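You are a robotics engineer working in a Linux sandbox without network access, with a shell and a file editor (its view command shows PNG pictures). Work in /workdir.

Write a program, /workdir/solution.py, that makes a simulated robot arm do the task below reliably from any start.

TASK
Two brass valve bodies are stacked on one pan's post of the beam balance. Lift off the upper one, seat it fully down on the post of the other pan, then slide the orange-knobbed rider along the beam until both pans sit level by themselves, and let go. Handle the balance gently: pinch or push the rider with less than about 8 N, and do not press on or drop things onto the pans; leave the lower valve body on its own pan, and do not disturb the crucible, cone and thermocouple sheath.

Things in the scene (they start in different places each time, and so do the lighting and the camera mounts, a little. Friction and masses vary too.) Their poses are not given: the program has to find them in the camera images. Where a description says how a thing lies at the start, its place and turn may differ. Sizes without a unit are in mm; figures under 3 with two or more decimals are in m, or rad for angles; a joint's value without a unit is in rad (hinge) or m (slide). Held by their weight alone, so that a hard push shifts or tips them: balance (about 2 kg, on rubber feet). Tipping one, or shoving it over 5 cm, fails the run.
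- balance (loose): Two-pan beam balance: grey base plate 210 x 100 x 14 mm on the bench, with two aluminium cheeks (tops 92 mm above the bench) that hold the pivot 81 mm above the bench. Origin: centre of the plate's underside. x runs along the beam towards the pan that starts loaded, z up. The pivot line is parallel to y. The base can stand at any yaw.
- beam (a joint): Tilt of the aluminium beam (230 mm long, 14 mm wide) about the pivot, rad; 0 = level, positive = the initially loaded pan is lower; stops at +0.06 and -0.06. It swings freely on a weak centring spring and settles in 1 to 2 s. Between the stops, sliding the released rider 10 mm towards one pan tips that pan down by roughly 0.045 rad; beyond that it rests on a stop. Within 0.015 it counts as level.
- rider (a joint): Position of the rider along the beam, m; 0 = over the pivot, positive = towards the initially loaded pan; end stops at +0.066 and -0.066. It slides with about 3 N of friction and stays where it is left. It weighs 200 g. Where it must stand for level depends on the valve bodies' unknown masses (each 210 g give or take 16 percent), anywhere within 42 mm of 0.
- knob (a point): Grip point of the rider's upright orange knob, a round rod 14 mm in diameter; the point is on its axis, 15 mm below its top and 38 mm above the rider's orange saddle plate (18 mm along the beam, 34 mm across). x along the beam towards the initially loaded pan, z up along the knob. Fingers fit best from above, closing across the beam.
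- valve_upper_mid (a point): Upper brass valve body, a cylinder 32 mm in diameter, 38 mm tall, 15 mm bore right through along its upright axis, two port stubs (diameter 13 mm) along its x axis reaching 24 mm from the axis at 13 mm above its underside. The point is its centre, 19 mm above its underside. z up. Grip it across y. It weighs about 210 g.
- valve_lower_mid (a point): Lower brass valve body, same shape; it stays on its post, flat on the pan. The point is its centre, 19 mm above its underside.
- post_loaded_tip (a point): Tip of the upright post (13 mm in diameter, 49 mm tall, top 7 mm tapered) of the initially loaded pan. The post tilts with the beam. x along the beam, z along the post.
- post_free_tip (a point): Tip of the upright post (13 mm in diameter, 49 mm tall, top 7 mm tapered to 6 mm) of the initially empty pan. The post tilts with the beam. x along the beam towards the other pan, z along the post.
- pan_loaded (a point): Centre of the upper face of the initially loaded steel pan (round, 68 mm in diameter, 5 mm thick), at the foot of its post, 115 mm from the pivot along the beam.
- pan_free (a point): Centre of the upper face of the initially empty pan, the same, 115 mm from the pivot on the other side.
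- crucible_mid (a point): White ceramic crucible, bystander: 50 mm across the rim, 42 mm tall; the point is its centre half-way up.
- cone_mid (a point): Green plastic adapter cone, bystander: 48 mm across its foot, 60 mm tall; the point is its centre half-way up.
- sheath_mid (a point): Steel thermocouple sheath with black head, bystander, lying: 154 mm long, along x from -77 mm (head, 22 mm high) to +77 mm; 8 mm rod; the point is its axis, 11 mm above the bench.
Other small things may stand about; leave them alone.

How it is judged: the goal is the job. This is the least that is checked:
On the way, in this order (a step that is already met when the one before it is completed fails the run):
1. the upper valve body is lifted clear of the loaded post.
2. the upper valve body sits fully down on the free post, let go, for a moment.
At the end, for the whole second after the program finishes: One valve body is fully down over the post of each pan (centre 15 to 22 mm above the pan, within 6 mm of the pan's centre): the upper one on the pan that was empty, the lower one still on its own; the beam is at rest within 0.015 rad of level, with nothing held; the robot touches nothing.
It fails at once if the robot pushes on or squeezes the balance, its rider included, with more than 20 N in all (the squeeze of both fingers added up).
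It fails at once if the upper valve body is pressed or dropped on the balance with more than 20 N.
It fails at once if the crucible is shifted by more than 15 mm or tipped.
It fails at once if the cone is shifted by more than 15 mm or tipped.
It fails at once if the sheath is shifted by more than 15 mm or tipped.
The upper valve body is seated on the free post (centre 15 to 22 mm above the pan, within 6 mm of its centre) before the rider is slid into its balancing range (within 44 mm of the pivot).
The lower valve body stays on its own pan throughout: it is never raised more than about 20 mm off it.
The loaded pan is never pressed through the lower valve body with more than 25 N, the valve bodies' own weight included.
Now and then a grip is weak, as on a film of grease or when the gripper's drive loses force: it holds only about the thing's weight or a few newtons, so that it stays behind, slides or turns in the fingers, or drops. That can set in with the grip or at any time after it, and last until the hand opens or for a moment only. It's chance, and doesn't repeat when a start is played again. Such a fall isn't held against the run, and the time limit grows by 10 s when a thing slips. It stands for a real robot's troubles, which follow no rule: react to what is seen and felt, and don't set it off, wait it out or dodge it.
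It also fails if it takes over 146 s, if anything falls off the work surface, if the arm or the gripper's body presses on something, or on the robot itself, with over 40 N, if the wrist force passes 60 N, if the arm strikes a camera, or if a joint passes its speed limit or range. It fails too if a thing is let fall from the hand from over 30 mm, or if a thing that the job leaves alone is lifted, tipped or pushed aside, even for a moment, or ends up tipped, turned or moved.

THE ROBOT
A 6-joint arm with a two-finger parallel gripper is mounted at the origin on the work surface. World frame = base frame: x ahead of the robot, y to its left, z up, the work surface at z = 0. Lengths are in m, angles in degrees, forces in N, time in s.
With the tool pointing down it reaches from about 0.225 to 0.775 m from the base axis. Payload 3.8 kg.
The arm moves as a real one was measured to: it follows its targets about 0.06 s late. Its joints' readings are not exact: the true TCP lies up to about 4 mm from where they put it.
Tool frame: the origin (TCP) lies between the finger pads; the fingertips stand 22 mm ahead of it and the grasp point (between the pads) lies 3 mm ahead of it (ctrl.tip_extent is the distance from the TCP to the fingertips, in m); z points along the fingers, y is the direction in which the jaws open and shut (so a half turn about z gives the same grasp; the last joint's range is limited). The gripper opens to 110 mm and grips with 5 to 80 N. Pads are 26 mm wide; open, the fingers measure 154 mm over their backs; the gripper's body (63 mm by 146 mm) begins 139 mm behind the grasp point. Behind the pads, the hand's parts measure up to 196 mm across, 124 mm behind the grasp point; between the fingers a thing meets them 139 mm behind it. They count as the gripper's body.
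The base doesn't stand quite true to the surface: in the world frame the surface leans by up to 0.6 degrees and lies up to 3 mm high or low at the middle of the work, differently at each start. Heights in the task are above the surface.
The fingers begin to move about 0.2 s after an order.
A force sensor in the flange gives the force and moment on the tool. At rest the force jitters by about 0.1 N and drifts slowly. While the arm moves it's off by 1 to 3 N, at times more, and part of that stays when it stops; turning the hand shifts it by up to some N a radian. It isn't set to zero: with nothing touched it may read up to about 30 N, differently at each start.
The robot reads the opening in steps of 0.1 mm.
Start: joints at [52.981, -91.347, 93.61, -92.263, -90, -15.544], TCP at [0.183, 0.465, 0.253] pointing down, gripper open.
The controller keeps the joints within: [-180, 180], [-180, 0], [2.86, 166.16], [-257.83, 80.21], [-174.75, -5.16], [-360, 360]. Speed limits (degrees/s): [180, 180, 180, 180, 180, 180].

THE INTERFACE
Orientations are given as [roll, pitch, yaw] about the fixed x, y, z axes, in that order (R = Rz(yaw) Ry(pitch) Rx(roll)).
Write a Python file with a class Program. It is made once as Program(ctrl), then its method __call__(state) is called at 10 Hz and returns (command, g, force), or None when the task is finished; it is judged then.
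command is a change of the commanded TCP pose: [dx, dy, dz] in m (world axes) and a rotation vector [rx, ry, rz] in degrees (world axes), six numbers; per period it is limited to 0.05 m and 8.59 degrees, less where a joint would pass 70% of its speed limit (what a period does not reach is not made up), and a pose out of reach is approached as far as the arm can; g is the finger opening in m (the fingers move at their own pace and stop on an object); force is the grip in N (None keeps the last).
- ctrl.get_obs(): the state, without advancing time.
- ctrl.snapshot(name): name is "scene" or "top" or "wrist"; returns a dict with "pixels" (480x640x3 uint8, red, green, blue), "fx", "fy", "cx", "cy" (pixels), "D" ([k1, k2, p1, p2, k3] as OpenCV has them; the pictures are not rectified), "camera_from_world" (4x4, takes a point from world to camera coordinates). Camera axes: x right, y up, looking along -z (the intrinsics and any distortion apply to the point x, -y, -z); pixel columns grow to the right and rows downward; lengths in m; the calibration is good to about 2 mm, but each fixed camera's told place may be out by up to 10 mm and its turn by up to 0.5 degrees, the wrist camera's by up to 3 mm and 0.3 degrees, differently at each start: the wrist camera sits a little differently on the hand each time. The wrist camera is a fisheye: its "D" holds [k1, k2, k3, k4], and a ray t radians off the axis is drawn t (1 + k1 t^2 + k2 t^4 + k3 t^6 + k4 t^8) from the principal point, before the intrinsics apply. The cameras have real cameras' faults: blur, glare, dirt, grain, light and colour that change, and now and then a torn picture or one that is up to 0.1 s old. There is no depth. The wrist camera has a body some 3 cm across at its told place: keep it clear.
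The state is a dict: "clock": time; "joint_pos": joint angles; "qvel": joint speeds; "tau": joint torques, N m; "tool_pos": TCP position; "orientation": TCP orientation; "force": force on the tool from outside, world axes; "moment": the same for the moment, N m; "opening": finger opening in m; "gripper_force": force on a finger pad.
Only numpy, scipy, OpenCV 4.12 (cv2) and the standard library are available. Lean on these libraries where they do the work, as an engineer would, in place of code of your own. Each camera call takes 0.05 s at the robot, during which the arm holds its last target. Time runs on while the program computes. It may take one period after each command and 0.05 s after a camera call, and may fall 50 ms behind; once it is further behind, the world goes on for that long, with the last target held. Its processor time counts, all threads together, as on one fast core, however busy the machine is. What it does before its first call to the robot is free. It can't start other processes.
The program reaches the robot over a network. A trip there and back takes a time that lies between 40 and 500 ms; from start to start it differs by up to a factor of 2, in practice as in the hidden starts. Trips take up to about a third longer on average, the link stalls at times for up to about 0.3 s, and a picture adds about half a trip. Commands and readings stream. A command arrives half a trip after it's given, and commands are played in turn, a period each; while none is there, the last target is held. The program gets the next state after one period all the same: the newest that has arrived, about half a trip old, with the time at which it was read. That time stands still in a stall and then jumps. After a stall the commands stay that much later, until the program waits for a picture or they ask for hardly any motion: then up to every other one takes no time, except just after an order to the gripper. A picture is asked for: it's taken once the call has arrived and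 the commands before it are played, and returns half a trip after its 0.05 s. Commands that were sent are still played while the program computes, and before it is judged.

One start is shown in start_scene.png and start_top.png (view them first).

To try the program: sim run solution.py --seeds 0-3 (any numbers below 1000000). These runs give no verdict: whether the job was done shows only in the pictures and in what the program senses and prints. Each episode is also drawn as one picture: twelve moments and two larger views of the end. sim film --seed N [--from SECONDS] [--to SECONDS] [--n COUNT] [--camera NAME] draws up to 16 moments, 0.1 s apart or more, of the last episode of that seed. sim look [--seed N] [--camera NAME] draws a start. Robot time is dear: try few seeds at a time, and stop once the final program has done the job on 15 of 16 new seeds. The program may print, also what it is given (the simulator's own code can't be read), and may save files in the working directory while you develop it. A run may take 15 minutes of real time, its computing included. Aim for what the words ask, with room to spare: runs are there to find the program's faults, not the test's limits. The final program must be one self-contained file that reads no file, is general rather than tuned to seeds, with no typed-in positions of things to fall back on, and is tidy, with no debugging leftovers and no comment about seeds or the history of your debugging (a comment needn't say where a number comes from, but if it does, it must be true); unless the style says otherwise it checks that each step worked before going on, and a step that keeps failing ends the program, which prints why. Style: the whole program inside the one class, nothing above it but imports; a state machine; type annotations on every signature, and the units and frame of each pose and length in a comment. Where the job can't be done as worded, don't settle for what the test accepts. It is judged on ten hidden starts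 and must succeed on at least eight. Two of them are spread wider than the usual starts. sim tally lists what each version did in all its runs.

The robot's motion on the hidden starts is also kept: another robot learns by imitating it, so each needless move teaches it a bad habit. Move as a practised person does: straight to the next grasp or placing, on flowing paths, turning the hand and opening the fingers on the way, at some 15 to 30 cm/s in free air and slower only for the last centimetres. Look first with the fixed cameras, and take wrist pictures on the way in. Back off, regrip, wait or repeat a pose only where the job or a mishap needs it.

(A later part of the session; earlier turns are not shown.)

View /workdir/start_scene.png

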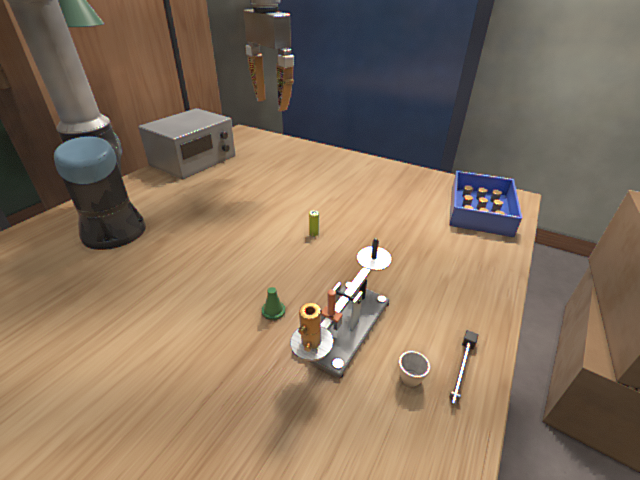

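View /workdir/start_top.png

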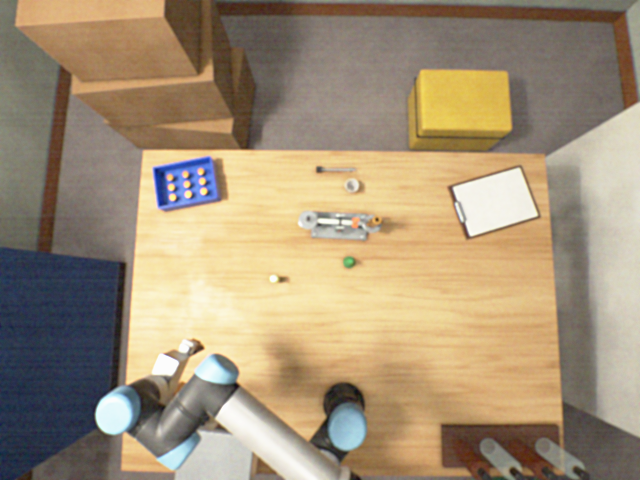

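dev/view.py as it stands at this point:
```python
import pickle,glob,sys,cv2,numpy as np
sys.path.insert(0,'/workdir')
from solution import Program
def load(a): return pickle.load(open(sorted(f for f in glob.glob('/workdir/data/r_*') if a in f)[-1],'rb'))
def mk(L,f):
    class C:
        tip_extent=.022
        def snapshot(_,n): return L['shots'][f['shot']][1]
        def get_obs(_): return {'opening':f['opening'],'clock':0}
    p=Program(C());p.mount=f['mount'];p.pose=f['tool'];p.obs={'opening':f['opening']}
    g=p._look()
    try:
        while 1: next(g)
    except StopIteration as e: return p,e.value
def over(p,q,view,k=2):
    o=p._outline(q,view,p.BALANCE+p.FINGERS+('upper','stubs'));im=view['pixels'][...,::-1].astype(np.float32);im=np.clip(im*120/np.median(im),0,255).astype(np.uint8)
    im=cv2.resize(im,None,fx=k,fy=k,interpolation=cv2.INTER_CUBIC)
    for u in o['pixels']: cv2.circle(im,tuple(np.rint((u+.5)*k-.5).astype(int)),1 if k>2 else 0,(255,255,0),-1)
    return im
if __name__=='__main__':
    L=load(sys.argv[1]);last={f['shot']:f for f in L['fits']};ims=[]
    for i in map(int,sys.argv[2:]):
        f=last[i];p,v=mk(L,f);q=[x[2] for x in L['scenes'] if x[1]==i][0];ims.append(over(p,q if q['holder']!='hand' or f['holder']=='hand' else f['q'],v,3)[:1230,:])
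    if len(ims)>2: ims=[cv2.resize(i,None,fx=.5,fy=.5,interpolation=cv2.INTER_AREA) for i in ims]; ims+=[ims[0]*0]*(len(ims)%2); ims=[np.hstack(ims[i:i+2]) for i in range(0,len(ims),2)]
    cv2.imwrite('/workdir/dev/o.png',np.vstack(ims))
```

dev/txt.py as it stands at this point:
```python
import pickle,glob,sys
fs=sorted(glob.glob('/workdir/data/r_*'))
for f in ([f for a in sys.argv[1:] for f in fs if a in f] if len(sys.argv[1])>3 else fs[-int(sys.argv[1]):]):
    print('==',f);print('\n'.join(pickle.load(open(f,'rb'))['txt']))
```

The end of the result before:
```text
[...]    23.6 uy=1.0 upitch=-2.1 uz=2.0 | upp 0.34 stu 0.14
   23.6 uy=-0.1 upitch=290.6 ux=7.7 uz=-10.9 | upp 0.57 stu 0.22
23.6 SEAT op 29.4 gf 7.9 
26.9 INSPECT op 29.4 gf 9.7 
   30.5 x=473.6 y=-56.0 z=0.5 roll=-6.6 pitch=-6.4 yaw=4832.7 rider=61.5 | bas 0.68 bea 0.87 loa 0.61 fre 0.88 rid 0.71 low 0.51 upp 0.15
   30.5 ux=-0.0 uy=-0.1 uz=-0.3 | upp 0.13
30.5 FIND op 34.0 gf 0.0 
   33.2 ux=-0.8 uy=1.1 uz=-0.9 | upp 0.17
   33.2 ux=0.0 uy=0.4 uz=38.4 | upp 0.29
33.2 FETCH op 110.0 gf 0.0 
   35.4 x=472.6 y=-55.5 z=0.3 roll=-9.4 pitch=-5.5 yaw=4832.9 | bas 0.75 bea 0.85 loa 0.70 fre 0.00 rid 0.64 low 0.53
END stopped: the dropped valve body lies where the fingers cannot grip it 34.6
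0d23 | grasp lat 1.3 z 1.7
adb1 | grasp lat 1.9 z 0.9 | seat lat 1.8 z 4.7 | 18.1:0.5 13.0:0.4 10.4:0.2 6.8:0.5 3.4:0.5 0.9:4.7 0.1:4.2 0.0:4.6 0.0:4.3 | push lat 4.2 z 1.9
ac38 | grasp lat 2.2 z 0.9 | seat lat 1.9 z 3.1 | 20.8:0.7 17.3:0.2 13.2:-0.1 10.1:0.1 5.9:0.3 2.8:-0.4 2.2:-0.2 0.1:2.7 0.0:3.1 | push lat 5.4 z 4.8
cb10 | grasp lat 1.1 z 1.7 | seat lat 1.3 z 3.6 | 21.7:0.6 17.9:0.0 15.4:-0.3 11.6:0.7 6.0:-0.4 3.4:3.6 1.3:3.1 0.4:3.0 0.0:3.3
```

```bash
cd /workdir; python3 dev/view.py cb10 4 5 6 7 8 10; cp dev/o.png dev/o1.png; python3 dev/view.py 0d23 4 5 6 6; python3 dev/txt.py cb10 0d23 | grep uroll | cut -c1-120 | tail -52
```

View /workdir/dev/o1.png

View /workdir/dev/o.png

```text
   13.6 ux=69.4 uy=-0.3 uz=100.8 uroll=-9.0 upitch=-176.4 uyaw=8.7 | upp 0.65
   13.6 ux=60.9 uy=-3.0 uz=101.4 uroll=75.8 upitch=-123.2 uyaw=-1.6 | upp 0.41
   13.6 ux=96.6 uy=0.3 uz=134.3 uroll=105.9 upitch=1.1 uyaw=-91.3 | upp 0.66
   13.6 ux=96.5 uy=0.3 uz=134.4 uroll=105.8 upitch=0.2 uyaw=-93.4 | upp 0.64
   13.6 ux=52.9 uy=-5.4 uz=135.6 uroll=75.8 upitch=29.5 uyaw=13.0 | upp 0.40
   13.6 ux=63.3 uy=-2.3 uz=134.6 uroll=-23.5 upitch=-177.3 uyaw=5.0 | upp 0.66
   13.6 ux=96.2 uy=3.8 uz=102.4 uroll=110.0 upitch=14.9 uyaw=-109.6 | upp 0.72
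   13.6 ux=69.1 uy=-0.2 uz=102.4 uroll=44.3 upitch=-173.1 uyaw=-226.4 | upp 0.57
   15.9 ux=68.9 uy=0.4 uz=101.8 uroll=60.0 upitch=-179.6 uyaw=-257.0 | upp 0.64
   15.9 ux=68.7 uy=0.4 uz=102.8 uroll=56.7 upitch=-180.9 uyaw=-257.6 | upp 0.64
   15.9 ux=67.7 uy=-2.0 uz=108.2 uroll=20.2 upitch=-191.2 uyaw=-259.2 | upp 0.64
   15.9 ux=69.5 uy=0.0 uz=98.2 uroll=62.8 upitch=-180.2 uyaw=-261.7 | upp 0.64
   15.9 ux=67.5 uy=-2.0 uz=109.3 uroll=53.4 upitch=-182.0 uyaw=-258.1 | upp 0.63
   33.2 ux=115.6 uy=-0.4 uz=97.5 uroll=-37.9 upitch=85.9 uyaw=3.3 | upp 0.83
   33.2 ux=107.8 uy=6.9 uz=129.4 uroll=-16.3 upitch=-13.1 uyaw=-7.2 | upp 0.39
   33.2 ux=103.4 uy=16.2 uz=140.2 uroll=-13.5 upitch=11.9 uyaw=146.1 | upp 0.56
   33.2 ux=69.0 uy=2.5 uz=100.6 uroll=-7.8 upitch=-177.4 uyaw=5.5 | upp 0.71
   33.2 ux=62.9 uy=11.1 uz=134.4 uroll=22.1 upitch=-175.3 uyaw=6.5 | upp 0.66
   33.2 ux=69.0 uy=1.2 uz=100.1 uroll=-43.3 upitch=-165.5 uyaw=204.3 | upp 0.46
   33.2 ux=68.2 uy=3.9 uz=101.3 uroll=23.6 upitch=-131.9 uyaw=-180.1 | upp 0.37
   33.2 ux=63.0 uy=9.3 uz=138.0 uroll=-35.2 upitch=-116.1 uyaw=56.0 | upp 0.31
   35.4 ux=116.8 uy=-0.7 uz=96.3 uroll=-43.0 upitch=41.5 uyaw=107.0 | upp 0.76
   35.4 ux=116.3 uy=-0.6 uz=96.8 uroll=-42.4 upitch=53.2 uyaw=-39.4 | upp 0.74
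   35.4 ux=116.1 uy=-0.4 uz=97.8 uroll=-32.6 upitch=48.2 uyaw=-9.7 | upp 0.77
   35.4 ux=115.5 uy=-0.0 uz=98.4 uroll=-15.3 upitch=73.8 uyaw=77.4 | upp 0.72
   35.4 ux=115.2 uy=0.2 uz=99.2 uroll=-7.5 upitch=76.3 uyaw=58.2 | upp 0.70
   12.3 ux=116.9 uy=-0.5 uz=93.6 uroll=4.1 upitch=52.4 uyaw=-17.4 | upp 0.82
   12.3 ux=110.7 uy=3.6 uz=127.2 uroll=-28.9 upitch=13.1 uyaw=59.7 | upp 0.34
   12.3 ux=71.5 uy=1.5 uz=102.2 uroll=4.5 upitch=-67.4 uyaw=0.6 | upp 0.68
   12.3 ux=108.1 uy=12.6 uz=134.8 uroll=17.9 upitch=0.2 uyaw=51.9 | upp 0.55
   12.3 ux=69.3 uy=5.7 uz=132.7 uroll=5.2 upitch=-71.2 uyaw=0.7 | upp 0.67
   12.3 ux=102.4 uy=-1.0 uz=136.0 uroll=-44.7 upitch=16.6 uyaw=112.9 | upp 0.56
   12.3 ux=-24.8 uy=112.6 uz=18.9 uroll=14.6 upitch=-0.2 uyaw=-126.1 | upp 0.67
   12.3 ux=102.6 uy=16.6 uz=138.8 uroll=-29.9 upitch=-18.8 uyaw=-15.4 | upp 0.50
   14.9 ux=117.5 uy=0.7 uz=91.7 uroll=0.5 upitch=66.1 uyaw=11.0 | upp 0.65
   14.9 ux=110.2 uy=-8.2 uz=134.2 uroll=14.7 upitch=21.8 uyaw=-34.3 | upp 0.36
   14.9 ux=96.6 uy=-4.7 uz=136.3 uroll=13.4 upitch=23.1 uyaw=-78.4 | upp 0.48
   14.9 ux=71.6 uy=-2.9 uz=101.0 uroll=2.9 upitch=-72.0 uyaw=-2.7 | upp 0.68
   14.9 ux=69.3 uy=-10.8 uz=132.3 uroll=-10.3 upitch=-71.8 uyaw=-4.4 | upp 0.71
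   14.9 ux=100.7 uy=-5.6 uz=138.7 uroll=-3.7 upitch=0.3 uyaw=104.2 | upp 0.58
   14.9 ux=105.5 uy=-21.4 uz=140.1 uroll=54.7 upitch=27.3 uyaw=32.7 | upp 0.47
   14.9 ux=101.8 uy=-22.0 uz=140.1 uroll=108.4 upitch=-0.4 uyaw=-18.6 | upp 0.48
   17.6 ux=116.4 uy=-0.1 uz=98.0 uroll=-2.0 upitch=54.7 uyaw=-194.6 | upp 0.72
   17.6 ux=116.3 uy=-0.1 uz=97.4 uroll=-9.4 upitch=46.3 uyaw=-133.5 | upp 0.76
   17.6 ux=116.1 uy=-0.3 uz=97.7 uroll=-11.3 upitch=61.1 uyaw=-130.8 | upp 0.77
   17.6 ux=116.4 uy=-0.3 uz=97.6 uroll=3.4 upitch=53.1 uyaw=32.5 | upp 0.73
   17.6 ux=116.4 uy=-0.1 uz=97.5 uroll=7.8 upitch=47.9 uyaw=21.1 | upp 0.75
```

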